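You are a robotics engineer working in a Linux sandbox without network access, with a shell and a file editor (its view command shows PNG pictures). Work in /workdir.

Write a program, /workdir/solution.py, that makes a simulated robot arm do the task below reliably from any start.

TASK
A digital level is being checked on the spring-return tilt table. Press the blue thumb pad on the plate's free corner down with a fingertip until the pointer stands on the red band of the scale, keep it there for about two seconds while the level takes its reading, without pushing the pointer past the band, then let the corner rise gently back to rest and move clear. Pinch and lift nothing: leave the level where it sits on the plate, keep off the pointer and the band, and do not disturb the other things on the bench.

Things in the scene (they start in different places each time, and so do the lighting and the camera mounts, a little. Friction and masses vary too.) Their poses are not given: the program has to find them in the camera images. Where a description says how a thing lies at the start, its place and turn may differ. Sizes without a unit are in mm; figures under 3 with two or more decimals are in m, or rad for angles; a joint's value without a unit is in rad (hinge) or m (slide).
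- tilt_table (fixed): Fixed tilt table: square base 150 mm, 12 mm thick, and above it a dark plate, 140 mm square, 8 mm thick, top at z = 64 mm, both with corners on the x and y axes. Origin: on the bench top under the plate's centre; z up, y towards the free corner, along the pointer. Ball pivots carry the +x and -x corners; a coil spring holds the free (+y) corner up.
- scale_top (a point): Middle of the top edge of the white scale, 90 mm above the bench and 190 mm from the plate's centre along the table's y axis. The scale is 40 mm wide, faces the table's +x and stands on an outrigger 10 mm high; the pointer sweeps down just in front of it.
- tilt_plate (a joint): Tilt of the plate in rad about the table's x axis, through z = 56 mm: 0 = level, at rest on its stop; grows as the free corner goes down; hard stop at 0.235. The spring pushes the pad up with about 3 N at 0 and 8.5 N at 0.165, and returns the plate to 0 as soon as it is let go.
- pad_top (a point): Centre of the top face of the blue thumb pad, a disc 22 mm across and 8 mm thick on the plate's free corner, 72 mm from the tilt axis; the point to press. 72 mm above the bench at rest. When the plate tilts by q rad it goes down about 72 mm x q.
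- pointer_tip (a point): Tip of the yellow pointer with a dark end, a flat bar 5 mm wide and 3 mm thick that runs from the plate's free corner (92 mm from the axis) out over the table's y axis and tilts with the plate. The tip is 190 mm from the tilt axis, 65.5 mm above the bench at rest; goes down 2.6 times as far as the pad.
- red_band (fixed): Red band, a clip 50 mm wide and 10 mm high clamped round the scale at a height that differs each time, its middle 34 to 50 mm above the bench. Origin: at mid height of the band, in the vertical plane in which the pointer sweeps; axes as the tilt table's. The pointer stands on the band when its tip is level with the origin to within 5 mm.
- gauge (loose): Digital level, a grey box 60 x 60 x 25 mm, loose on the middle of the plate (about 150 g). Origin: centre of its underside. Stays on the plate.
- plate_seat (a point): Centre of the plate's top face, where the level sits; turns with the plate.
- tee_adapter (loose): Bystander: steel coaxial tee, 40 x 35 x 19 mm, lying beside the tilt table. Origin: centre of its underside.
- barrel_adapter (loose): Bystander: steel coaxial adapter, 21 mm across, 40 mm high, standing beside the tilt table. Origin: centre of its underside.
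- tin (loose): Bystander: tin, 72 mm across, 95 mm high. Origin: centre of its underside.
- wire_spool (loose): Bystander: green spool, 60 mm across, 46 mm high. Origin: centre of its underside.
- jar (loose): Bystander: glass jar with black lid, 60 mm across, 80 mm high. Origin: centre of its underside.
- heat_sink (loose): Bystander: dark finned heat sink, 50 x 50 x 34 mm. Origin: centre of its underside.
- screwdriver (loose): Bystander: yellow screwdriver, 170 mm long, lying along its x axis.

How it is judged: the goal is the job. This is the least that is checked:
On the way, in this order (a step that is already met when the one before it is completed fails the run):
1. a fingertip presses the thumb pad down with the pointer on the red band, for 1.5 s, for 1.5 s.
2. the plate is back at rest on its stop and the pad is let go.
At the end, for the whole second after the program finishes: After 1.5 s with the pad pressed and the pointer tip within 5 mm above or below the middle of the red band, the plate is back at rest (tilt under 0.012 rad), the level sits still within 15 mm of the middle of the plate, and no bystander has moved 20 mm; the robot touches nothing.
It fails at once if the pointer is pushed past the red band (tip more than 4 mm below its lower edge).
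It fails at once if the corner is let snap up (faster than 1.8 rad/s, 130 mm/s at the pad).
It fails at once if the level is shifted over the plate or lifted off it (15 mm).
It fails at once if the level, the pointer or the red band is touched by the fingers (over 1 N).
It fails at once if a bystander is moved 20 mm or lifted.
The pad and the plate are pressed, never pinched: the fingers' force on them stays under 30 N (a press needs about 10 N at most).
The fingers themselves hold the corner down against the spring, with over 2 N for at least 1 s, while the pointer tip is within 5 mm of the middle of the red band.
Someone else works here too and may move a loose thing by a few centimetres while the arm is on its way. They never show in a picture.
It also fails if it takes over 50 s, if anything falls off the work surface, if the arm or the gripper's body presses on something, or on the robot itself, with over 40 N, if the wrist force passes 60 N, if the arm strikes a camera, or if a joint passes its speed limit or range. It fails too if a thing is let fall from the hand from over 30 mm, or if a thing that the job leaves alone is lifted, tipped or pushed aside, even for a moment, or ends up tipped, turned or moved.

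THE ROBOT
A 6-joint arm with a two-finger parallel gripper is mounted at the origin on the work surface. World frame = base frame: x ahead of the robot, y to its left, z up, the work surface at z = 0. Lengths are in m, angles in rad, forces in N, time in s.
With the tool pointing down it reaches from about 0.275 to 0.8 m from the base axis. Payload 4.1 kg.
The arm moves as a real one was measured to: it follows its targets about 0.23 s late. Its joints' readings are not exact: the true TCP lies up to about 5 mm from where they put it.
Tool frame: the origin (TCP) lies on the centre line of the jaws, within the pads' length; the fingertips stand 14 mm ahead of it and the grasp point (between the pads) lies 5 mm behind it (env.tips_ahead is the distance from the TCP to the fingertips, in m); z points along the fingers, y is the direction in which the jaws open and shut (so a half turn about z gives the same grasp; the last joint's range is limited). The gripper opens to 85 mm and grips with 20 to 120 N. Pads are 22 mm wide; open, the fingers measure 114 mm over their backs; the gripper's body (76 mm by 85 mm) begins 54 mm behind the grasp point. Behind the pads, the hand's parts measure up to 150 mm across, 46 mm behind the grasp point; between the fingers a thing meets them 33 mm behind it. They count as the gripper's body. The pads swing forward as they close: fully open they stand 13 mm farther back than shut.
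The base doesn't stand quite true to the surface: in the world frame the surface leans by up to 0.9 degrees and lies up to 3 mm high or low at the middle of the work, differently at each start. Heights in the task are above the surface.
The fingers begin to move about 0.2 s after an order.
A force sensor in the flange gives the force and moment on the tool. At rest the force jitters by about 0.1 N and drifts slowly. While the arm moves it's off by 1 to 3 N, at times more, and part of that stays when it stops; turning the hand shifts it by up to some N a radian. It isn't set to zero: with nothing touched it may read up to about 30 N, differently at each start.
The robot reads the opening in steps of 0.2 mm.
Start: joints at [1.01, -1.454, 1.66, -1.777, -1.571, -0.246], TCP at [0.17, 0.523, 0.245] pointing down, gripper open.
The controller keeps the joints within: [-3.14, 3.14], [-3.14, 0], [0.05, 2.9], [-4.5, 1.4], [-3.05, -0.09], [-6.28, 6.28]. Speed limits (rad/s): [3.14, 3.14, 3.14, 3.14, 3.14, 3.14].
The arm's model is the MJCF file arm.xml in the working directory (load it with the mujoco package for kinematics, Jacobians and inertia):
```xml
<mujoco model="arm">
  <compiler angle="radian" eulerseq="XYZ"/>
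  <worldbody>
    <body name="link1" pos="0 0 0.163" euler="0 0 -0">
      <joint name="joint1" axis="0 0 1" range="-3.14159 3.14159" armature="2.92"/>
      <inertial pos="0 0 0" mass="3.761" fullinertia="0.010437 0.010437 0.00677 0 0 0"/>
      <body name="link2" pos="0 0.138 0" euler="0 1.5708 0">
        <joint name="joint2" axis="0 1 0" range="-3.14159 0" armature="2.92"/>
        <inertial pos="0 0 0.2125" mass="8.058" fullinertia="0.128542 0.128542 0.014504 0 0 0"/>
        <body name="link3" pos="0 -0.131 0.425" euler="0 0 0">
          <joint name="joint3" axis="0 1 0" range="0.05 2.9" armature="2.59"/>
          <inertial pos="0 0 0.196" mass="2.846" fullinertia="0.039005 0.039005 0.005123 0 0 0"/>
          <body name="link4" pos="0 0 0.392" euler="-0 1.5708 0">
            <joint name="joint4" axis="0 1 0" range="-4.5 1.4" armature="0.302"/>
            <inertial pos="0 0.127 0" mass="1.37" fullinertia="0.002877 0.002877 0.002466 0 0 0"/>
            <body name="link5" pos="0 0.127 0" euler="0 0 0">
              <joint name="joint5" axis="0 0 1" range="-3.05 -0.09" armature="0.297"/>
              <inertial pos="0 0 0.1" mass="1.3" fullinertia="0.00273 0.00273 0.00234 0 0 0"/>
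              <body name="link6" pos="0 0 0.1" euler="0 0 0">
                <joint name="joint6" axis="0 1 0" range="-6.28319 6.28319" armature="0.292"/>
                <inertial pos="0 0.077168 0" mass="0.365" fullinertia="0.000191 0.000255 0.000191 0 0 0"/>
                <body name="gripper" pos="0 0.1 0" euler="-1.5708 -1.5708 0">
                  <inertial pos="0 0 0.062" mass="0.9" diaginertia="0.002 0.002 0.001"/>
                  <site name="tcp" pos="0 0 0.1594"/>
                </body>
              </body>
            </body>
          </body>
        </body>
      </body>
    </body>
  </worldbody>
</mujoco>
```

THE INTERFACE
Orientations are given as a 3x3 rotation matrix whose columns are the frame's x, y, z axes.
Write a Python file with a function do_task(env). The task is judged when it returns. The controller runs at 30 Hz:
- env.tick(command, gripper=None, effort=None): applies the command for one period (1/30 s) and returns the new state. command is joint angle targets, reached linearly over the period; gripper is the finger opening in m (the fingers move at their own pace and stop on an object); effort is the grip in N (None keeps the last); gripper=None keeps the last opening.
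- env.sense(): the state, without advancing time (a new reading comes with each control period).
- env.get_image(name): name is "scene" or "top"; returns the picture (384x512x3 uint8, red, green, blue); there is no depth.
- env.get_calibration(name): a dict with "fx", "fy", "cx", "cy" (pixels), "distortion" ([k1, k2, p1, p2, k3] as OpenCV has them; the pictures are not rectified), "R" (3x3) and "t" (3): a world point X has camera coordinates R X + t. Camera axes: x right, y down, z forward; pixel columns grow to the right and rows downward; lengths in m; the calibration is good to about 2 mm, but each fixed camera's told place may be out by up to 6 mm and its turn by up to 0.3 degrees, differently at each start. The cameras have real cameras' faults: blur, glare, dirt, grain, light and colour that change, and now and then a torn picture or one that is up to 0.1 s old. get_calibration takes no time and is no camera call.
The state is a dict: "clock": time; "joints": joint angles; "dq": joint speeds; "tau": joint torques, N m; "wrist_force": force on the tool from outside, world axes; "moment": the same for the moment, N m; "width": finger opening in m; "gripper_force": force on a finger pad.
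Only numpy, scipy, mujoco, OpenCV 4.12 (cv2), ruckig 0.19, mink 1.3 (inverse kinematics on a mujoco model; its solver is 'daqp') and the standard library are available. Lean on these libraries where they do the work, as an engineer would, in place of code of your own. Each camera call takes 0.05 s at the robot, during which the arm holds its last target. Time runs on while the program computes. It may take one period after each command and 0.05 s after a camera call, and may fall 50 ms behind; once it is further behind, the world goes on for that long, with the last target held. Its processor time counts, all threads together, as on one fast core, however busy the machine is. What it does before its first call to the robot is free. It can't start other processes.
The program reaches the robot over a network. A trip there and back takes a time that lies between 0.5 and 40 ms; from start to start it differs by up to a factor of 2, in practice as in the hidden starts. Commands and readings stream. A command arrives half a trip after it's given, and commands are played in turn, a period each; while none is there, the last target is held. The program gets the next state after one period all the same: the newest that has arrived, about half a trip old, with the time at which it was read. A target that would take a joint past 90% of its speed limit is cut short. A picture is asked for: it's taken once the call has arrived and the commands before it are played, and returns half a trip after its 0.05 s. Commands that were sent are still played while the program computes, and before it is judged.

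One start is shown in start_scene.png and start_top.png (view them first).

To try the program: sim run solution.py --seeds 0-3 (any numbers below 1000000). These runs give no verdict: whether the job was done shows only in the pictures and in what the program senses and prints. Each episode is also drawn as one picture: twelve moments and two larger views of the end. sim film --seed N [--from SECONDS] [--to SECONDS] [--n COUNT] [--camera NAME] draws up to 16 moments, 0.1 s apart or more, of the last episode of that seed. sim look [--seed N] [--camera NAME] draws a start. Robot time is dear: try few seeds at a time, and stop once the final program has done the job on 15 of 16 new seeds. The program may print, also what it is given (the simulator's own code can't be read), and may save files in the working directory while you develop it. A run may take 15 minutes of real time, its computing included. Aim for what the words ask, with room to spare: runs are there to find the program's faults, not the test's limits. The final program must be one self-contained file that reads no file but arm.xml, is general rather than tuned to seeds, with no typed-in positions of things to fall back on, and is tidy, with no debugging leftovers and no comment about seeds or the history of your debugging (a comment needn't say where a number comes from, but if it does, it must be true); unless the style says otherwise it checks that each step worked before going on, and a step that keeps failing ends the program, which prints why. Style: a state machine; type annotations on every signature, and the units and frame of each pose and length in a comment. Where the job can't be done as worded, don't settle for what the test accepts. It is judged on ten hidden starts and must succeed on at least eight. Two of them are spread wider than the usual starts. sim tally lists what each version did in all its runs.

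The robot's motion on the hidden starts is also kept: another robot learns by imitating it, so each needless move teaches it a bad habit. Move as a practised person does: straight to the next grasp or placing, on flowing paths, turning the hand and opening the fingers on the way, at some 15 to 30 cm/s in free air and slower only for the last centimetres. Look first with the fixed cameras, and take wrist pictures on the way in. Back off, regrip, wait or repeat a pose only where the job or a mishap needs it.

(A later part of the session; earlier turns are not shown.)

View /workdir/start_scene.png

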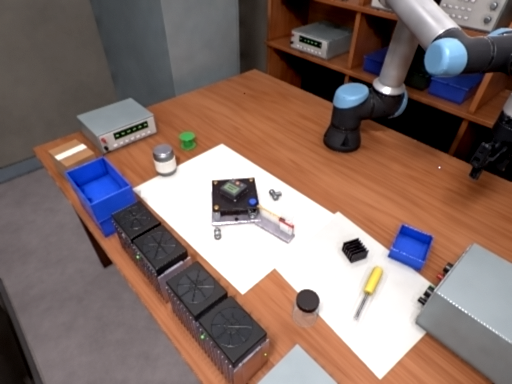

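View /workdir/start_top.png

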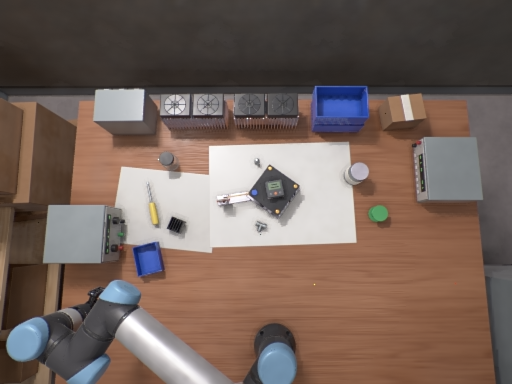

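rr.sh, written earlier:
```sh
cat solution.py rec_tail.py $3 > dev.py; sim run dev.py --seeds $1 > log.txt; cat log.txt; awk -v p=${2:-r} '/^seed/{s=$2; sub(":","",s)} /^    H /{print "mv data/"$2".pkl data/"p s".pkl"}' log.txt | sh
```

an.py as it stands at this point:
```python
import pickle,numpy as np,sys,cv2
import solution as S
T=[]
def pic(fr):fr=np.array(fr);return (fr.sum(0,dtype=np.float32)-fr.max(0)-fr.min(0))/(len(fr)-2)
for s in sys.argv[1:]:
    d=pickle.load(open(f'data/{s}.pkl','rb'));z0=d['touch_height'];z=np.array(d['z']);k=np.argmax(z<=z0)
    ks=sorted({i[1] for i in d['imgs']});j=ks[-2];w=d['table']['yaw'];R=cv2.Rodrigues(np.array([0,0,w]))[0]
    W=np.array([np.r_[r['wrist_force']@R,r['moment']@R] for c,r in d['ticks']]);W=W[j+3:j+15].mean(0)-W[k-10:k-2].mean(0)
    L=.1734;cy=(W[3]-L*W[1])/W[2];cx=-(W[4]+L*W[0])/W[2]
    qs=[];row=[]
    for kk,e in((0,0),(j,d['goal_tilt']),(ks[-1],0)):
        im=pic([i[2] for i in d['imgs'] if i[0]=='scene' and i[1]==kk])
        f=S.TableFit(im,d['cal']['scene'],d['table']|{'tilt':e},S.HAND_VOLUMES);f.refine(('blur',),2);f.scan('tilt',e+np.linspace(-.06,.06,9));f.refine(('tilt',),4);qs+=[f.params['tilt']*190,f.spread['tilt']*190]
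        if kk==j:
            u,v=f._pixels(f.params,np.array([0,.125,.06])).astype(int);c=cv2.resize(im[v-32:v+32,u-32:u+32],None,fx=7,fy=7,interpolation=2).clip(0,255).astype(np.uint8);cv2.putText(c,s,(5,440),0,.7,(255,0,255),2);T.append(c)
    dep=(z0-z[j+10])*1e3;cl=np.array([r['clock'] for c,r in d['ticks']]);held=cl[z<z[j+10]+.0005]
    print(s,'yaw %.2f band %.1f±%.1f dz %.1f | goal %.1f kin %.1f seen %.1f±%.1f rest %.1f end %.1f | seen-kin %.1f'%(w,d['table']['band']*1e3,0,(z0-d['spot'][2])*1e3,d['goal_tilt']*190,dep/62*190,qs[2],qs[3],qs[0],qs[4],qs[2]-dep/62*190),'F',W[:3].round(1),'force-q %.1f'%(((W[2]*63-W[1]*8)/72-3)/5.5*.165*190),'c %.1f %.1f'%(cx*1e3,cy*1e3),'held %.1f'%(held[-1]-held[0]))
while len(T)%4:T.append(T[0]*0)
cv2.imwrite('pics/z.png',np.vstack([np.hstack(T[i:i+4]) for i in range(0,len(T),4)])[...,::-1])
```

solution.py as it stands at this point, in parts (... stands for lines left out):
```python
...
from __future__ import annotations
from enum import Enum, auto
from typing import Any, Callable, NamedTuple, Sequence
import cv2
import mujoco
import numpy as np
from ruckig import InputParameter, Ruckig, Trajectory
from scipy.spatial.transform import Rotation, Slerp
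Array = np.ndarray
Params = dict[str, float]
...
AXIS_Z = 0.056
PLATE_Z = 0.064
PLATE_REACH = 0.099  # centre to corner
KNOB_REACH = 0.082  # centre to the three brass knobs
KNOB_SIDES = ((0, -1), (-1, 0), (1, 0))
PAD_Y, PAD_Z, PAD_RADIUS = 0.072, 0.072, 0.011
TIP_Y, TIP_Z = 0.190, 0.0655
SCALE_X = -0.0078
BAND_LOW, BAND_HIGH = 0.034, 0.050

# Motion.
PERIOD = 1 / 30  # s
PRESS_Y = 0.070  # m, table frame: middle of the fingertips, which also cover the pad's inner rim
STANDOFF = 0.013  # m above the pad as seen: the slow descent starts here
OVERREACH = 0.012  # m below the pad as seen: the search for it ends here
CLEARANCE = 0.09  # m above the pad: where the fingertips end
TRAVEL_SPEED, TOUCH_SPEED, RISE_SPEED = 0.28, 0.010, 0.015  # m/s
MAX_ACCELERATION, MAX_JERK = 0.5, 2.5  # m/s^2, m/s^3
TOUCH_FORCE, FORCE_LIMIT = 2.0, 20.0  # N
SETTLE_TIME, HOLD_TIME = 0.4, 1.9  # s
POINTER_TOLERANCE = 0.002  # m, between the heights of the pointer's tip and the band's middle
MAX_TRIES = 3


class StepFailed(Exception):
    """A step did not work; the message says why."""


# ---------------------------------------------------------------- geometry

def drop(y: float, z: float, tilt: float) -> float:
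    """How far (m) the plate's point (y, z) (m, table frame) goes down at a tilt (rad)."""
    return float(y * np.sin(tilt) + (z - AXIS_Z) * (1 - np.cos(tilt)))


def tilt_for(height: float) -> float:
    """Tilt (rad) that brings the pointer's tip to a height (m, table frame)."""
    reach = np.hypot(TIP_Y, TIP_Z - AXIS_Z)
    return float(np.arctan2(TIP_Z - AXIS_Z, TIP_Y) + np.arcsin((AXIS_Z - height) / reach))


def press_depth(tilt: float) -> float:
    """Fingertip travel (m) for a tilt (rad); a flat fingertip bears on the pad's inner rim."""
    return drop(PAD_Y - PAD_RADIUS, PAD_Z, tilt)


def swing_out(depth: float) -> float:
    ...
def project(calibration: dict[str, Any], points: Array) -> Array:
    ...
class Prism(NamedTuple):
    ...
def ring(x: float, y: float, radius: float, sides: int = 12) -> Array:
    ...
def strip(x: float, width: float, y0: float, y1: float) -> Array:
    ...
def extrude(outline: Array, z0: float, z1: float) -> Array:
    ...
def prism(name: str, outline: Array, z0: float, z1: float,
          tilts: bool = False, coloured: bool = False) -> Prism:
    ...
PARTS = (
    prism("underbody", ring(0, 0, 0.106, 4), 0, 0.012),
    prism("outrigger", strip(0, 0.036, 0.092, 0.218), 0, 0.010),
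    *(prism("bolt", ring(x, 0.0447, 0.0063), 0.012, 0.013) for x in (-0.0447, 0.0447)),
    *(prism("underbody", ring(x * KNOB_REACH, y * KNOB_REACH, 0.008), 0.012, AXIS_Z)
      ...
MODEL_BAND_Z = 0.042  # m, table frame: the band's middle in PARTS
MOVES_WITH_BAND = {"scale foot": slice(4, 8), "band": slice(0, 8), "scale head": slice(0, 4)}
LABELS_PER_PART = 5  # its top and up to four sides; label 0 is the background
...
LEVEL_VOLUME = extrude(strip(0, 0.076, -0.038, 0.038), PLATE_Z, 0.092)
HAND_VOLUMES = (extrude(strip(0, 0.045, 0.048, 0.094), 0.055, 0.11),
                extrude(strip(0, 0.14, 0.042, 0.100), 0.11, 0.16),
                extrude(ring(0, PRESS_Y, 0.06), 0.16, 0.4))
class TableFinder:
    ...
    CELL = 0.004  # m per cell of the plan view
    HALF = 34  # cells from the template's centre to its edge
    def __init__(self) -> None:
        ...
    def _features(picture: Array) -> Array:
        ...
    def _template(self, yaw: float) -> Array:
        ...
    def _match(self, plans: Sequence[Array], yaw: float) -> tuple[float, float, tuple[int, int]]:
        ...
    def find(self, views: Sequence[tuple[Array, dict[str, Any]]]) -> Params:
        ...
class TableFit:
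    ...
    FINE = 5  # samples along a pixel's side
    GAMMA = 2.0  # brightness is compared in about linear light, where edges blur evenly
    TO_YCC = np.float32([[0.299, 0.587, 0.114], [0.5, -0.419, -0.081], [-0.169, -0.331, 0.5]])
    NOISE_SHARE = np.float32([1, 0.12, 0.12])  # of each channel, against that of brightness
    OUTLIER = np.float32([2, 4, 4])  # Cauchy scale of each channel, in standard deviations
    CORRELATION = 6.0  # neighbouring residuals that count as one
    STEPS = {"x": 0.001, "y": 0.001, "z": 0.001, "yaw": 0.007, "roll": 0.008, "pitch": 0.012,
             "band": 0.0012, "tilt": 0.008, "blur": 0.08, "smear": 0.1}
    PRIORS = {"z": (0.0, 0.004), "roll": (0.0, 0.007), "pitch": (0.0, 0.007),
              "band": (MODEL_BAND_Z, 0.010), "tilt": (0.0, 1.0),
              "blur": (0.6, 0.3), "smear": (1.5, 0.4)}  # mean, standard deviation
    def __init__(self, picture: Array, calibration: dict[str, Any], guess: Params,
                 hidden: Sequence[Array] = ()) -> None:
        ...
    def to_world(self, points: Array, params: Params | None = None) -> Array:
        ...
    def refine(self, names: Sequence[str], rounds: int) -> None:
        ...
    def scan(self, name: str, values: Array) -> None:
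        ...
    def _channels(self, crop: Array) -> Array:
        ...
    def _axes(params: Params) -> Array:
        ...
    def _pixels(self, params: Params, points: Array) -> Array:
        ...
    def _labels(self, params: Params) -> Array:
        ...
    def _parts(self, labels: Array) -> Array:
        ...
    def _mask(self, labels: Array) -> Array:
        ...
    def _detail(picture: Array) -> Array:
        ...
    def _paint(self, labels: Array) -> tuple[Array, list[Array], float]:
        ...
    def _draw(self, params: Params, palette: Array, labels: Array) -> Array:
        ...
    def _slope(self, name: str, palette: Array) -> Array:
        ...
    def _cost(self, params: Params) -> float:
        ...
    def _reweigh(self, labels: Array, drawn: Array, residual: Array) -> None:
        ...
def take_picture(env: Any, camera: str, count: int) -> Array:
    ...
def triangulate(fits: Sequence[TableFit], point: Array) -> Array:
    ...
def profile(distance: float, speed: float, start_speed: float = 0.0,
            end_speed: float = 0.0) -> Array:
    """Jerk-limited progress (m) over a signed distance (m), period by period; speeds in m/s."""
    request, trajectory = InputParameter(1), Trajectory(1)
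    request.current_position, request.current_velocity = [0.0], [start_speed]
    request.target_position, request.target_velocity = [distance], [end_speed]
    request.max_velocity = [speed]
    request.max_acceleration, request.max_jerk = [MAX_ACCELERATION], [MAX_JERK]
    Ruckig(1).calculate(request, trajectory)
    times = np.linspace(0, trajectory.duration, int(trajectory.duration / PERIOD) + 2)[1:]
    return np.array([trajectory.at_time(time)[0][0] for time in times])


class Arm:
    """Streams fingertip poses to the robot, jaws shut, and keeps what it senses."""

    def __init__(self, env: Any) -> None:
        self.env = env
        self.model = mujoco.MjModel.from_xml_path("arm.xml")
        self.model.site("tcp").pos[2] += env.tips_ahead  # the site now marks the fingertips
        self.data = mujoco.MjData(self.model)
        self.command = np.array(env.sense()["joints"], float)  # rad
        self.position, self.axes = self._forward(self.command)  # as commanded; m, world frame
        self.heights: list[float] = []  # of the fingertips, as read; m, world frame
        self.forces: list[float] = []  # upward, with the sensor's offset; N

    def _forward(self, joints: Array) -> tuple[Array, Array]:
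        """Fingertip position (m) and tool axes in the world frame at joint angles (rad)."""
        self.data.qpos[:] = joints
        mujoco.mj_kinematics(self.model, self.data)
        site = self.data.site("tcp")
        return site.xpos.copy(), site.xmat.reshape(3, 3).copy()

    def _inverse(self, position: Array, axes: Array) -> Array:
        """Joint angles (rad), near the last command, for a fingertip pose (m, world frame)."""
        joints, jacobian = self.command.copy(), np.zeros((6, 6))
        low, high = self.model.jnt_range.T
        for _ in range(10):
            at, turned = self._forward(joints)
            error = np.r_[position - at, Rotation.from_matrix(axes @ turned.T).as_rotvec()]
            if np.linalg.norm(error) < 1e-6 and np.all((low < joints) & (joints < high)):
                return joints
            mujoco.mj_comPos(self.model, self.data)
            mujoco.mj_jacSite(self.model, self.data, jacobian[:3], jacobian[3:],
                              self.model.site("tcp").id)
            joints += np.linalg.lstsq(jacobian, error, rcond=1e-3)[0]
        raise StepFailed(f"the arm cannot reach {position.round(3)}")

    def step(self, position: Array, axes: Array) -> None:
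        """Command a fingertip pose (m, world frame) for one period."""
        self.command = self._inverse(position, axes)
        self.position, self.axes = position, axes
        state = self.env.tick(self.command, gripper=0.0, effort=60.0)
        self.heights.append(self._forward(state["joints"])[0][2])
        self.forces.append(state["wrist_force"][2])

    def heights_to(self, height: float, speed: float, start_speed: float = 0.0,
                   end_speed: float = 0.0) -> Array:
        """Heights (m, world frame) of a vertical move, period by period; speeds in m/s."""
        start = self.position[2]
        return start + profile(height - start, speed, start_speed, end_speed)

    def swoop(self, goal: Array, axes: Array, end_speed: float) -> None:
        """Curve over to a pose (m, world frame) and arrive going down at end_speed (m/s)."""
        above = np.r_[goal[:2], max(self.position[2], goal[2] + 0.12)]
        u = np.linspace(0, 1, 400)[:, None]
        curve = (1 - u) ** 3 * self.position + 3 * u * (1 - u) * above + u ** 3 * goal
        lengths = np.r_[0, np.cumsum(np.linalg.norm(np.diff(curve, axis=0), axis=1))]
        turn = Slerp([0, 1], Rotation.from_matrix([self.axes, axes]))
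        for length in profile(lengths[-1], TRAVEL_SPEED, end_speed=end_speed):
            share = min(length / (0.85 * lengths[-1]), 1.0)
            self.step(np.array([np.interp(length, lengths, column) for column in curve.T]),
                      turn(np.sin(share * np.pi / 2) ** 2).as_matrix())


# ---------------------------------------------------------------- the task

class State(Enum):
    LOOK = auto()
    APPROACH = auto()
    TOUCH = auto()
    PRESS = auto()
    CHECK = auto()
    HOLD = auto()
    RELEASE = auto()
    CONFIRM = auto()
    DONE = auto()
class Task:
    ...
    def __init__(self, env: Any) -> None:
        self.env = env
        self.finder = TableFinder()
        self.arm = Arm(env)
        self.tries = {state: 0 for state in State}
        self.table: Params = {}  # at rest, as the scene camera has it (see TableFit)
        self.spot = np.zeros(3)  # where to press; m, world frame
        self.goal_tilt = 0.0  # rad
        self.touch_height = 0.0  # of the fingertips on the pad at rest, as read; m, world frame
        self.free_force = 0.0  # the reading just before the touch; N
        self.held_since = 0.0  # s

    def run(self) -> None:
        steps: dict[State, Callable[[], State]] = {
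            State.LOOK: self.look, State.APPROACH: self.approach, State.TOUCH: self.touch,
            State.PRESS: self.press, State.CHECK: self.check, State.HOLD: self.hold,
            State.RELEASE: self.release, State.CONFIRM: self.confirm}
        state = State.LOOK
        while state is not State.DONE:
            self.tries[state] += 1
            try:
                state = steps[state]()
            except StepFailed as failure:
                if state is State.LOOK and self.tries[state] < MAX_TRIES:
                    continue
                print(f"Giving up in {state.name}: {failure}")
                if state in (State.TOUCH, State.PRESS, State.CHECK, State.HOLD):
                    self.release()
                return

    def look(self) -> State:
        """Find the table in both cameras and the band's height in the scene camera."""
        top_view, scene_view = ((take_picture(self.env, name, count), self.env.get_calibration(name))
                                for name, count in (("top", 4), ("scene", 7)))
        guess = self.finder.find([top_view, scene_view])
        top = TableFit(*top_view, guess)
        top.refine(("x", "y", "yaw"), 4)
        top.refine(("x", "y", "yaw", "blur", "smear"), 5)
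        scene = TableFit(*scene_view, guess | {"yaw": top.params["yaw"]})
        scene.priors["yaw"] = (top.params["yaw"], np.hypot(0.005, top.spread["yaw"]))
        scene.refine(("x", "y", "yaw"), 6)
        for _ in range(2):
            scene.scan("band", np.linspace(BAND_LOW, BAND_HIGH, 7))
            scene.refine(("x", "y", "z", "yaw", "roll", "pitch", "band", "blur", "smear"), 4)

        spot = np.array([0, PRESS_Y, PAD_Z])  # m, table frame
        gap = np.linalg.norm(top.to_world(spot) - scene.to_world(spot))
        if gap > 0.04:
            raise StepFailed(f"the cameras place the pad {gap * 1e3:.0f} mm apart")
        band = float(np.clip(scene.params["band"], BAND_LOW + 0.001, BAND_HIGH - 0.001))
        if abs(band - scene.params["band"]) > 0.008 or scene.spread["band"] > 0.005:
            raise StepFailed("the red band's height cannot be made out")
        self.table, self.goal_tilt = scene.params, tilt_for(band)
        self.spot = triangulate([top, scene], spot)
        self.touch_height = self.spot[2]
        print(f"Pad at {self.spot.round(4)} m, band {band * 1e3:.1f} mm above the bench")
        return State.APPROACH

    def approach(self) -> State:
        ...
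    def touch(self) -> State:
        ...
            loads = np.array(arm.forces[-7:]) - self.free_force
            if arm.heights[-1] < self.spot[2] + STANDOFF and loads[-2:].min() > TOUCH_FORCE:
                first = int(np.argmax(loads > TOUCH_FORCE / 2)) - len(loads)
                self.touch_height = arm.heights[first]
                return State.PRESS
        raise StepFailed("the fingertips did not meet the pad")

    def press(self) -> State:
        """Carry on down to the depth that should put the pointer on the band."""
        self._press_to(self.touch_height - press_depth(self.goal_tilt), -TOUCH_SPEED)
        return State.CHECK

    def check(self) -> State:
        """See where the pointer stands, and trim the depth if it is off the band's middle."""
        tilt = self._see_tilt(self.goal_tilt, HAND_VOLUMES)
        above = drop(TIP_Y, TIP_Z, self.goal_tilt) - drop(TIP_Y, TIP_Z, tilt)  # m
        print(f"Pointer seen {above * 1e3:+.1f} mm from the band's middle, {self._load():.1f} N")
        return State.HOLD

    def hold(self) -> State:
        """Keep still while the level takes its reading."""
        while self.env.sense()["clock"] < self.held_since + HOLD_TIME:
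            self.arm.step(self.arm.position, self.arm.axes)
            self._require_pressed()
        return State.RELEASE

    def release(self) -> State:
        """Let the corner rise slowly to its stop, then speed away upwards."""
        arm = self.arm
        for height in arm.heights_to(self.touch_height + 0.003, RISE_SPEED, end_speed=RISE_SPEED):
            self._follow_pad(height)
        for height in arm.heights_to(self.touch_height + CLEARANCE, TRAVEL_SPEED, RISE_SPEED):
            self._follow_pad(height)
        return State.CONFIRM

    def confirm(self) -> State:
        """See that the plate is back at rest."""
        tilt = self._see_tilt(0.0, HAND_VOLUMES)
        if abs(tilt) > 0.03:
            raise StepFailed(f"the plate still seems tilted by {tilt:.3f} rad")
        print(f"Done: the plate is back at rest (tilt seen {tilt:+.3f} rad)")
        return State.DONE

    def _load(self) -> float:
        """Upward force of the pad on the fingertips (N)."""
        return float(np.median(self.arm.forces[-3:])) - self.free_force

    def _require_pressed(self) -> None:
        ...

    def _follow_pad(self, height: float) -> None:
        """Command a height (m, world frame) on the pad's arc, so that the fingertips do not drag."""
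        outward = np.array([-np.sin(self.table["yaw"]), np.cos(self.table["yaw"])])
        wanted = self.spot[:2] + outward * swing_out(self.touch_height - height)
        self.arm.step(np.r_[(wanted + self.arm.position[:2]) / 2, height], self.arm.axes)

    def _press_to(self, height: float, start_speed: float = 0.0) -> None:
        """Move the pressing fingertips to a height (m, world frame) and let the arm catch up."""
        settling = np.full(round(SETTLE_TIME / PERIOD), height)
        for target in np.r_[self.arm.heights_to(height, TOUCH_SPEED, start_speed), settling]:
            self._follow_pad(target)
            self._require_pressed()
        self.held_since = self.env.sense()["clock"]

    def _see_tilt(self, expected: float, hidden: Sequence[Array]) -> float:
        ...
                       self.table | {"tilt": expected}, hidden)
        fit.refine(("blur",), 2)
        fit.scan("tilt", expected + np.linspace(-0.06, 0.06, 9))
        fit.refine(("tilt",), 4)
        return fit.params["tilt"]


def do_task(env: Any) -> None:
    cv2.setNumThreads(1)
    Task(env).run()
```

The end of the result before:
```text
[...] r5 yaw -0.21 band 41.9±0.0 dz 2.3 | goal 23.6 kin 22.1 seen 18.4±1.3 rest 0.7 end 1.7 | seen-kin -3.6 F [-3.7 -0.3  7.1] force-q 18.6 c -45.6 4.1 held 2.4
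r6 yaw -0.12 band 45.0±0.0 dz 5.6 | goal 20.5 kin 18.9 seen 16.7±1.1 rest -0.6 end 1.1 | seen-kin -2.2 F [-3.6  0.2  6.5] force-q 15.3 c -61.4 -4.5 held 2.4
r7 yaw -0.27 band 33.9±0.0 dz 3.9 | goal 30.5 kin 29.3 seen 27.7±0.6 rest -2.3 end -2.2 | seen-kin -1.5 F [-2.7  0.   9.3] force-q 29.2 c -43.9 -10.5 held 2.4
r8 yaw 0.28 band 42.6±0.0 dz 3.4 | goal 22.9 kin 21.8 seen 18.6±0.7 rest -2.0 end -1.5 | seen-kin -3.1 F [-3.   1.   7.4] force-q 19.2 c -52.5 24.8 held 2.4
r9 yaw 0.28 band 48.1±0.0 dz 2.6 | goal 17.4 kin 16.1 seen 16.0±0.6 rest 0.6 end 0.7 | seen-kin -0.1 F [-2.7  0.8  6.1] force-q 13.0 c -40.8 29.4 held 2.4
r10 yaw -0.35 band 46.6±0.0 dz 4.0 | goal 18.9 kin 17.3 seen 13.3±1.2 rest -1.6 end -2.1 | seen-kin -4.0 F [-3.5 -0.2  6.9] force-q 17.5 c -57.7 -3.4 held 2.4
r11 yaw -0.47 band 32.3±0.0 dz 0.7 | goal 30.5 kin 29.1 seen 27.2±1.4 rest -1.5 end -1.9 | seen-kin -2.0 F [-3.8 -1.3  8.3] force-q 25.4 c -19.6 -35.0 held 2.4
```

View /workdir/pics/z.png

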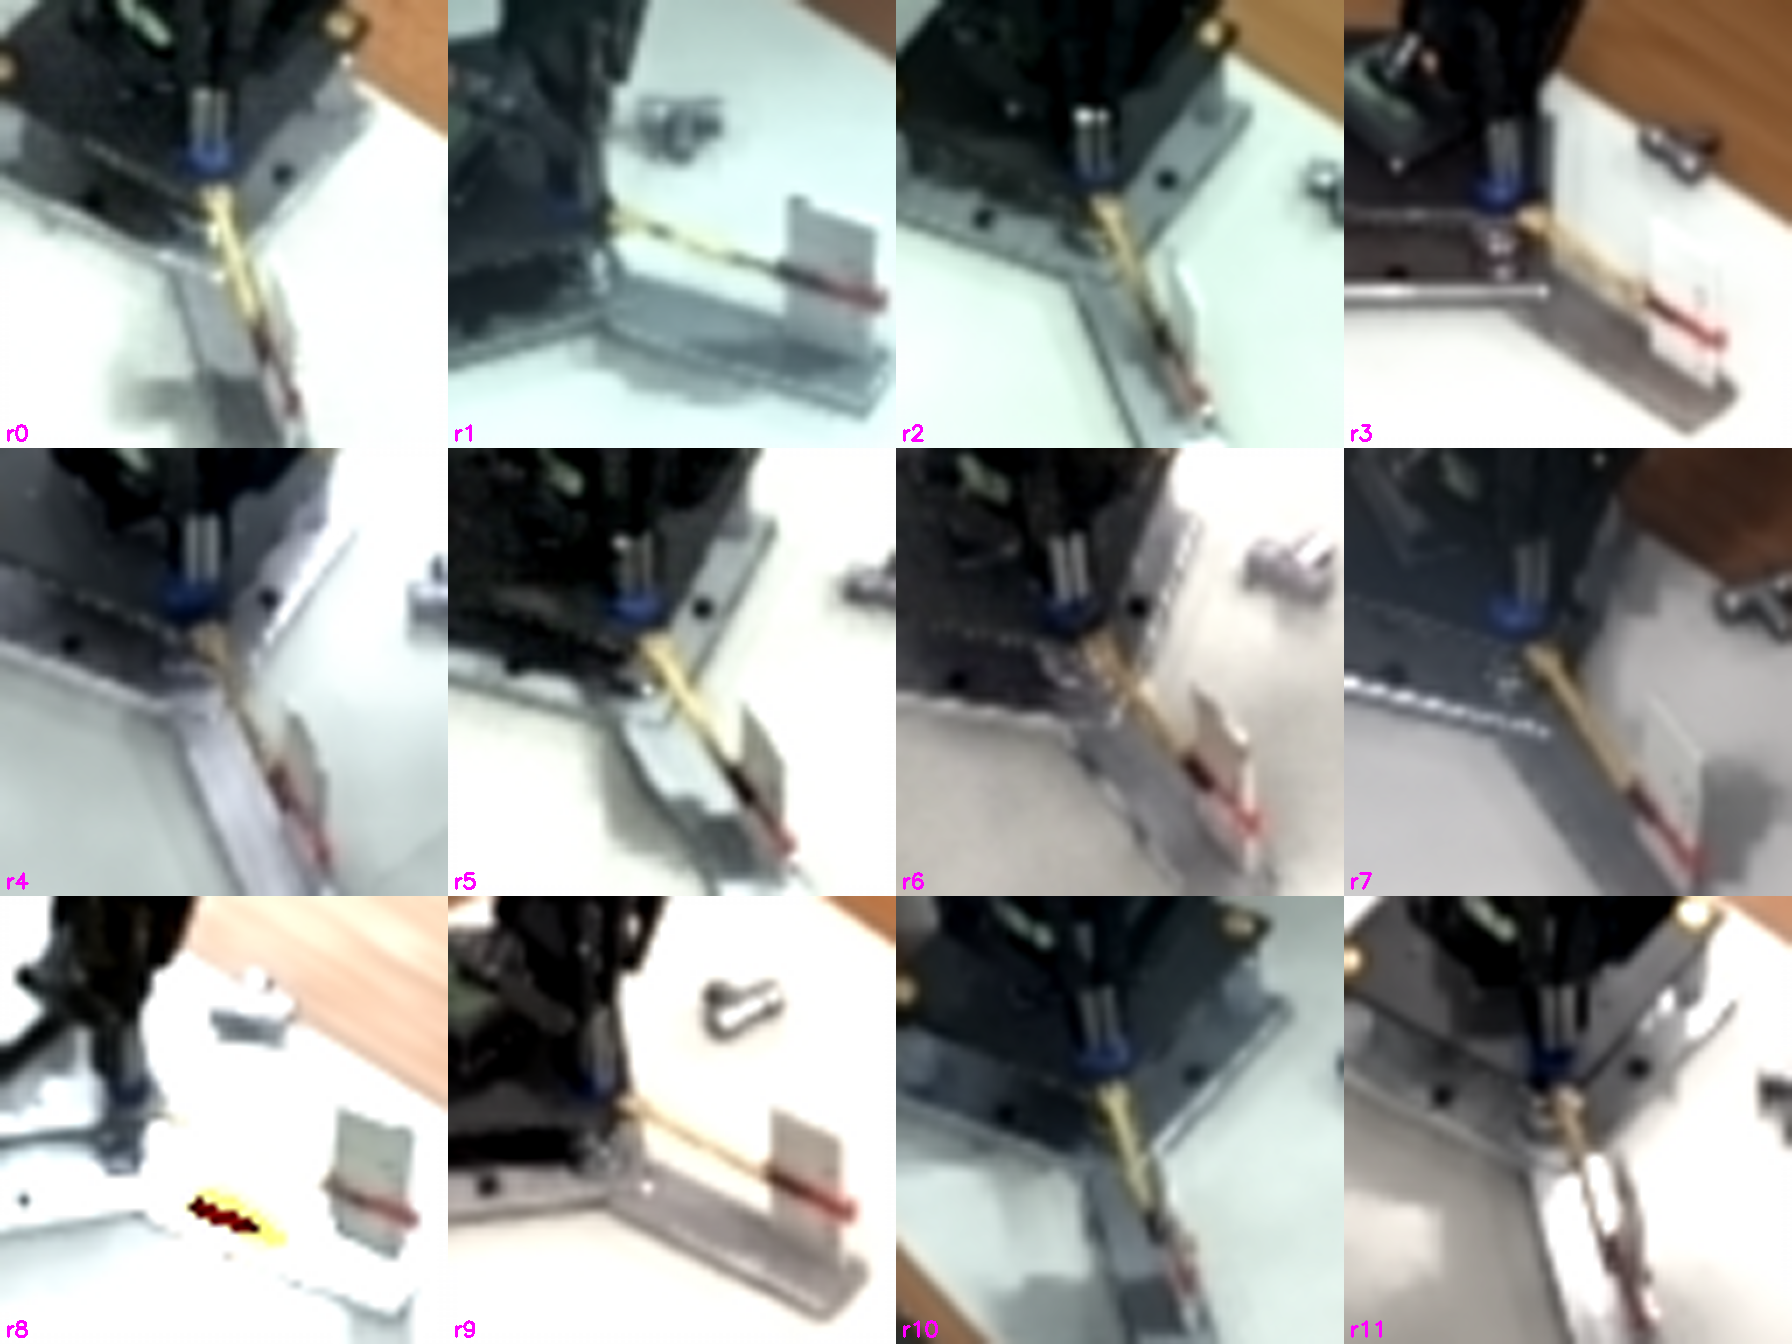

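```bash
cd /workdir; python - <<'E'
t=open('solution.py').read()
def rep(a,b):
    global t
    assert a in t,a
    t=t.replace(a,b)
rep("PRESS_Y = 0.070","PRESS_Y = 0.068");rep("STANDOFF = 0.013","STANDOFF = 0.015");rep("OVERREACH = 0.012","OVERREACH = 0.011")
rep("TOUCH_FORCE, FORCE_LIMIT = 2.0, 20.0  # N","TOUCH_FORCE, FORCE_LIMIT = 1.8, 20.0  # N\nARM_GIVE = 0.00012  # m/N: how far the fingertips yield under the pad's push")
rep("0.4, 1.9  # s","0.4, 2.0  # s")
rep("BAND_LOW, BAND_HIGH = 0.034, 0.050\n","BAND_LOW, BAND_HIGH = 0.034, 0.050\nSPRING_PRELOAD, SPRING_RATE = 3.0, 33.3  # N, N/rad, at the pad\n")
rep("MAX_TRIES = 3","MAX_TRIM = 0.03  # rad: the most by which the pictures may overrule the lever\nMAX_TRIES = 3")
rep("""        self.spot = np.zeros(3)""","""        self.rest_picture = np.zeros((0, 0, 3), np.float32)
        self.spot = np.zeros(3)""")
rep("""        self.goal_tilt = 0.0  # rad
""","""        self.goal_tilt = 0.0  # rad
        self.trim = 0.0  # added to goal_tilt after a look at the pointer; rad
""")
rep("        self.spot = triangulate(","        self.rest_picture = scene_view[0]\n        self.spot = triangulate(")
rep("    CHECK = auto()\n","    CHECK = auto()\n    TRIM = auto()\n")
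rep("""State.CHECK: self.check, State.HOLD: self.hold,
            State.RELEASE""","""State.CHECK: self.check, State.TRIM: self.adjust,
            State.HOLD: self.hold, State.RELEASE""")
rep("State.CHECK, State.HOLD):","State.CHECK, State.TRIM, State.HOLD):")
a=t.index("    def press(self)");b=t.index("    def hold(self)")
t=t[:a]+'''    def press(self) -> State:
        """Carry on down to the depth that should put the pointer on the band."""
        for height in self.arm.heights_to(self._pressed_height(), TOUCH_SPEED, -TOUCH_SPEED):
            self._follow_pad(height)
            if self._load() < TOUCH_FORCE / 2 and self.tries[State.PRESS] < MAX_TRIES:
                return State.TOUCH  # the step in the force was the sensor's noise
            self._require_pressed()
        return State.CHECK

    def check(self) -> State:
        """Let the arm catch up, then judge where the pointer stands by pictures and by depth."""
        self.held_since = self.env.sense()["clock"]
        self._keep_pressing(SETTLE_TIME)
        expected = self.goal_tilt + self.trim
        seen, spread = self._see_tilt(take_picture(self.env, "scene", 6), expected)
        seen -= self._see_tilt(self.rest_picture, 0.0)[0]
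        depth_error, sight_error = 0.011, np.hypot(spread, 0.004)  # rad
        trust = depth_error ** 2 / (depth_error ** 2 + sight_error ** 2)
        shortfall = self.goal_tilt - (expected + trust * (seen - expected))  # rad
        print(f"Pointer {shortfall * TIP_Y * 1e3:+.1f} mm from the band's middle (pictures alone "
              f"{(self.goal_tilt - seen) * TIP_Y * 1e3:+.1f} mm), pressing with {self._load():.1f} N")
        if abs(shortfall) * TIP_Y < POINTER_TOLERANCE * (2 if self.tries[State.TRIM] else 1):
            return State.HOLD
        if self.tries[State.CHECK] >= MAX_TRIES:
            raise StepFailed("the pointer does not settle on the band")
        self.trim = float(np.clip(self.trim + shortfall, -MAX_TRIM, MAX_TRIM))
        return State.TRIM

    def adjust(self) -> State:
        """Ease to the trimmed depth."""
        for height in self.arm.heights_to(self._pressed_height(), TOUCH_SPEED):
            self._follow_pad(height)
            self._require_pressed()
        return State.CHECK

'''+t[b:]
rep('''        while self.env.sense()["clock"] < self.held_since + HOLD_TIME:
            self.arm.step(self.arm.position, self.arm.axes)
            self._require_pressed()
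''',"        self._keep_pressing(HOLD_TIME)\n")
rep("tilt = self._see_tilt(0.0, HAND_VOLUMES)",'tilt, _ = self._see_tilt(take_picture(self.env, "scene", 4), 0.0)')
a=t.index("    def _press_to(");b=t.index("\n\ndef do_task")
t=t[:a]+'''    def _pressed_height(self) -> float:
        """Fingertip height (m, world frame) to command for the pointer to stand on the band."""
        tilt = self.goal_tilt + self.trim
        give = ARM_GIVE * (SPRING_PRELOAD + SPRING_RATE * tilt)
        return self.touch_height - press_depth(tilt) - give

    def _keep_pressing(self, duration: float) -> None:
        """Keep the pose until it has been held for a duration (s)."""
        while self.env.sense()["clock"] < self.held_since + duration:
            self._follow_pad(self.arm.position[2])
            self._require_pressed()

    def _see_tilt(self, picture: Array, expected: float) -> tuple[float, float]:
        """The plate's tilt in a scene picture, near an expected one, and its spread (all rad)."""
        fit = TableFit(picture, self.env.get_calibration("scene"),
                       self.table | {"tilt": expected}, HAND_VOLUMES)
        fit.refine(("blur",), 2)
        fit.scan("tilt", expected + np.linspace(-0.06, 0.06, 9))
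        fit.refine(("tilt",), 4)
        return fit.params["tilt"], fit.spread["tilt"]
'''+t[b:]
a=t.index("def drop(");b=t.index("def tilt_for");t=t[:a]+t[b:]
rep("return drop(PAD_Y - PAD_RADIUS, PAD_Z, tilt)","return float((PAD_Y - PAD_RADIUS) * np.sin(tilt) + (PAD_Z - AXIS_Z) * (1 - np.cos(tilt)))")
open('solution.py','w').write(t)
E
sed -i "s/,'c %.1f %.1f'%(cx\*1e3,cy\*1e3)//" an.py
sh rr.sh 2,3,5,27,100-107 | grep -v -e drawn -e ' H ' -e printed; python an.py r2 r3 r5 r27 $(seq -f r%g 100 107)
```

View /workdir/pics/z.png

```text
seed 2: ran (12.68 s, 1.02 s of it while the program computed)
  peaks (forces smoothed over 0.04 s; joint_speed as a share of its limit): {'wrist_N': 8.77, 'joint_speed': 0.21}
    Pad at [ 0.5187 -0.0193  0.0714] m, band 37.1 mm above the bench
    Pointer +1.6 mm from the band's middle (pictures alone +2.8 mm), pressing with 7.7 N
    Done: the plate is back at rest (tilt seen -0.004 rad)
seed 3: ran (14.03 s, 1.23 s of it while the program computed)
  peaks (forces smoothed over 0.04 s; joint_speed as a share of its limit): {'wrist_N': 8.5, 'joint_speed': 0.31}
    Pad at [ 0.4993 -0.1202  0.0709] m, band 41.6 mm above the bench
    Pointer -3.1 mm from the band's middle (pictures alone -3.8 mm), pressing with 7.8 N
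    Pointer +0.6 mm from the band's middle (pictures alone +0.1 mm), pressing with 6.6 N
    Done: the plate is back at rest (tilt seen -0.004 rad)
seed 5: ran (13.94 s, 1.38 s of it while the program computed)
  peaks (forces smoothed over 0.04 s; joint_speed as a share of its limit): {'wrist_N': 9.42, 'joint_speed': 0.21}
    Pad at [ 0.5968 -0.0088  0.0717] m, band 41.9 mm above the bench
    Pointer +3.1 mm from the band's middle (pictures alone +4.8 mm), pressing with 7.6 N
    Pointer -0.3 mm from the band's middle (pictures alone +1.7 mm), pressing with 8.4 N
    Done: the plate is back at rest (tilt seen +0.009 rad)
seed 27: ran (12.37 s, 1.17 s of it while the program computed)
  peaks (forces smoothed over 0.04 s; joint_speed as a share of its limit): {'wrist_N': 9.48, 'joint_speed': 0.2}
    Pad at [0.6673 0.0844 0.0716] m, band 35.0 mm above the bench
    Pointer +0.8 mm from the band's middle (pictures alone +1.0 mm), pressing with 8.8 N
    Done: the plate is back at rest (tilt seen +0.002 rad)
seed 100: ran (12.41 s, 1.01 s of it while the program computed)
  peaks (forces smoothed over 0.04 s; joint_speed as a share of its limit): {'wrist_N': 7.79, 'joint_speed': 0.21}
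    Pad at [ 0.5829 -0.0862  0.0717] m, band 46.7 mm above the bench
    Pointer -0.8 mm from the band's middle (pictures alone -1.1 mm), pressing with 6.4 N
    Done: the plate is back at rest (tilt seen -0.006 rad)
seed 101: ran (12.4 s, 1.0 s of it while the program computed)
  peaks (forces smoothed over 0.04 s; joint_speed as a share of its limit): {'wrist_N': 7.52, 'joint_speed': 0.31}
    Pad at [ 0.4907 -0.082   0.0715] m, band 45.8 mm above the bench
    Pointer -1.1 mm from the band's middle (pictures alone -1.5 mm), pressing with 6.9 N
    Done: the plate is back at rest (tilt seen +0.019 rad)
seed 102: ran (11.95 s, 1.22 s of it while the program computed)
  peaks (forces smoothed over 0.04 s; joint_speed as a share of its limit): {'wrist_N': 6.76, 'joint_speed': 0.21}
    Pad at [0.5481 0.1228 0.0726] m, band 49.0 mm above the bench
    Pointer -1.2 mm from the band's middle (pictures alone -1.6 mm), pressing with 5.6 N
    Done: the plate is back at rest (tilt seen -0.015 rad)
seed 103: ran (14.18 s, 1.36 s of it while the program computed)
  peaks (forces smoothed over 0.04 s; joint_speed as a share of its limit): {'wrist_N': 8.84, 'joint_speed': 0.32}
    Pad at [0.6226 0.0097 0.0728] m, band 39.7 mm above the bench
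    Pointer +3.0 mm from the band's middle (pictures alone +3.6 mm), pressing with 7.9 N
    Pointer -1.2 mm from the band's middle (pictures alone -0.9 mm), pressing with 8.1 N
    Done: the plate is back at rest (tilt seen -0.010 rad)
seed 104: ran (12.07 s, 1.04 s of it while the program computed)
  peaks (forces smoothed over 0.04 s; joint_speed as a share of its limit): {'wrist_N': 7.57, 'joint_speed': 0.2}
    Pad at [0.5711 0.0058 0.0713] m, band 48.1 mm above the bench
    Pointer -1.8 mm from the band's middle (pictures alone -2.8 mm), pressing with 7.0 N
    Done: the plate is back at rest (tilt seen -0.029 rad)
seed 105: ran (11.93 s, 1.02 s of it while the program computed)
  peaks (forces smoothed over 0.04 s; joint_speed as a share of its limit): {'wrist_N': 7.56, 'joint_speed': 0.28}
    Pad at [0.5235 0.0082 0.0751] m, band 47.9 mm above the bench
    Pointer -1.8 mm from the band's middle (pictures alone -2.0 mm), pressing with 6.7 N
    Done: the plate is back at rest (tilt seen -0.002 rad)
seed 106: ran (12.76 s, 1.23 s of it while the program computed)
  peaks (forces smoothed over 0.04 s; joint_speed as a share of its limit): {'wrist_N': 8.92, 'joint_speed': 0.24}
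    Pad at [0.6481 0.0045 0.072 ] m, band 38.7 mm above the bench
    Pointer +1.7 mm from the band's middle (pictures alone +2.1 mm), pressing with 8.3 N
    Done: the plate is back at rest (tilt seen +0.002 rad)
seed 107: ran (12.11 s, 1.15 s of it while the program computed)
  peaks (forces smoothed over 0.04 s; joint_speed as a share of its limit): {'wrist_N': 8.88, 'joint_speed': 0.34}
    Pad at [0.4909 0.0397 0.0706] m, band 42.6 mm above the bench
    Pointer -0.3 mm from the band's middle (pictures alone -0.4 mm), pressing with 8.2 N
    Done: the plate is back at rest (tilt seen -0.008 rad)
12 run
r2 yaw -0.41 band 37.1±0.0 dz 2.2 | goal 28.4 kin 30.2 seen 25.1±1.6 rest -0.5 end -0.7 | seen-kin -5.1 F [-3.9 -0.6  7.7] force-q 21.8 held 2.1
r3 yaw 0.09 band 41.6±0.0 dz 0.3 | goal 23.9 kin 21.9 seen 23.0±0.7 rest -0.8 end -0.8 | seen-kin 1.2 F [-2.   1.1  6.6] force-q 14.9 held 3.4
r5 yaw -0.21 band 41.9±0.0 dz 2.2 | goal 23.6 kin 27.8 seen 22.5±1.5 rest 1.0 end 1.7 | seen-kin -5.3 F [-4.   0.1  8.6] force-q 25.9 held 2.2
r27 yaw -0.18 band 33.2±0.0 dz 8.6 | goal 30.5 kin 31.2 seen 29.8±0.7 rest 0.3 end 0.4 | seen-kin -1.4 F [-3.6 -0.5  8.7] force-q 26.4 held 2.1
r100 yaw -0.46 band 46.7±0.0 dz 2.9 | goal 18.8 kin 19.8 seen 19.1±1.2 rest -0.7 end -1.1 | seen-kin -0.6 F [-2.9 -1.1  6.4] force-q 15.3 held 2.1
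r101 yaw 0.09 band 45.8±0.0 dz 1.6 | goal 19.7 kin 20.8 seen 23.5±1.0 rest 2.3 end 3.6 | seen-kin 2.7 F [-1.9  1.   7.2] force-q 17.9 held 2.1
r102 yaw -0.20 band 49.9±0.0 dz 1.7 | goal 16.5 kin 17.5 seen 15.3±0.9 rest -2.8 end -2.8 | seen-kin -2.2 F [-2.8 -0.8  5.7] force-q 11.7 held 2.1
r103 yaw 0.36 band 39.7±0.0 dz 1.0 | goal 25.8 kin 29.8 seen 26.8±0.5 rest 0.1 end -1.9 | seen-kin -3.0 F [-2.3  1.5  8.2] force-q 22.8 held 2.2
r104 yaw -0.38 band 48.1±0.0 dz 2.7 | goal 17.4 kin 18.4 seen 15.6±1.4 rest -4.7 end -5.5 | seen-kin -2.8 F [-4.  -1.3  6.9] force-q 18.2 held 2.1
r105 yaw 0.01 band 47.9±0.0 dz 2.6 | goal 17.6 kin 18.8 seen 19.0±0.3 rest -0.7 end -0.4 | seen-kin 0.2 F [-2.7  0.1  6.6] force-q 15.6 held 2.1
r106 yaw -0.03 band 38.7±0.0 dz 4.6 | goal 26.8 kin 27.4 seen 25.0±0.7 rest 0.3 end 0.4 | seen-kin -2.4 F [-3.6  0.9  8.2] force-q 23.0 held 2.1
r107 yaw 0.23 band 42.6±0.0 dz 3.9 | goal 22.9 kin 24.3 seen 22.2±0.5 rest -1.0 end -1.6 | seen-kin -2.1 F [-3.7  1.4  8.4] force-q 23.9 held 2.1
```

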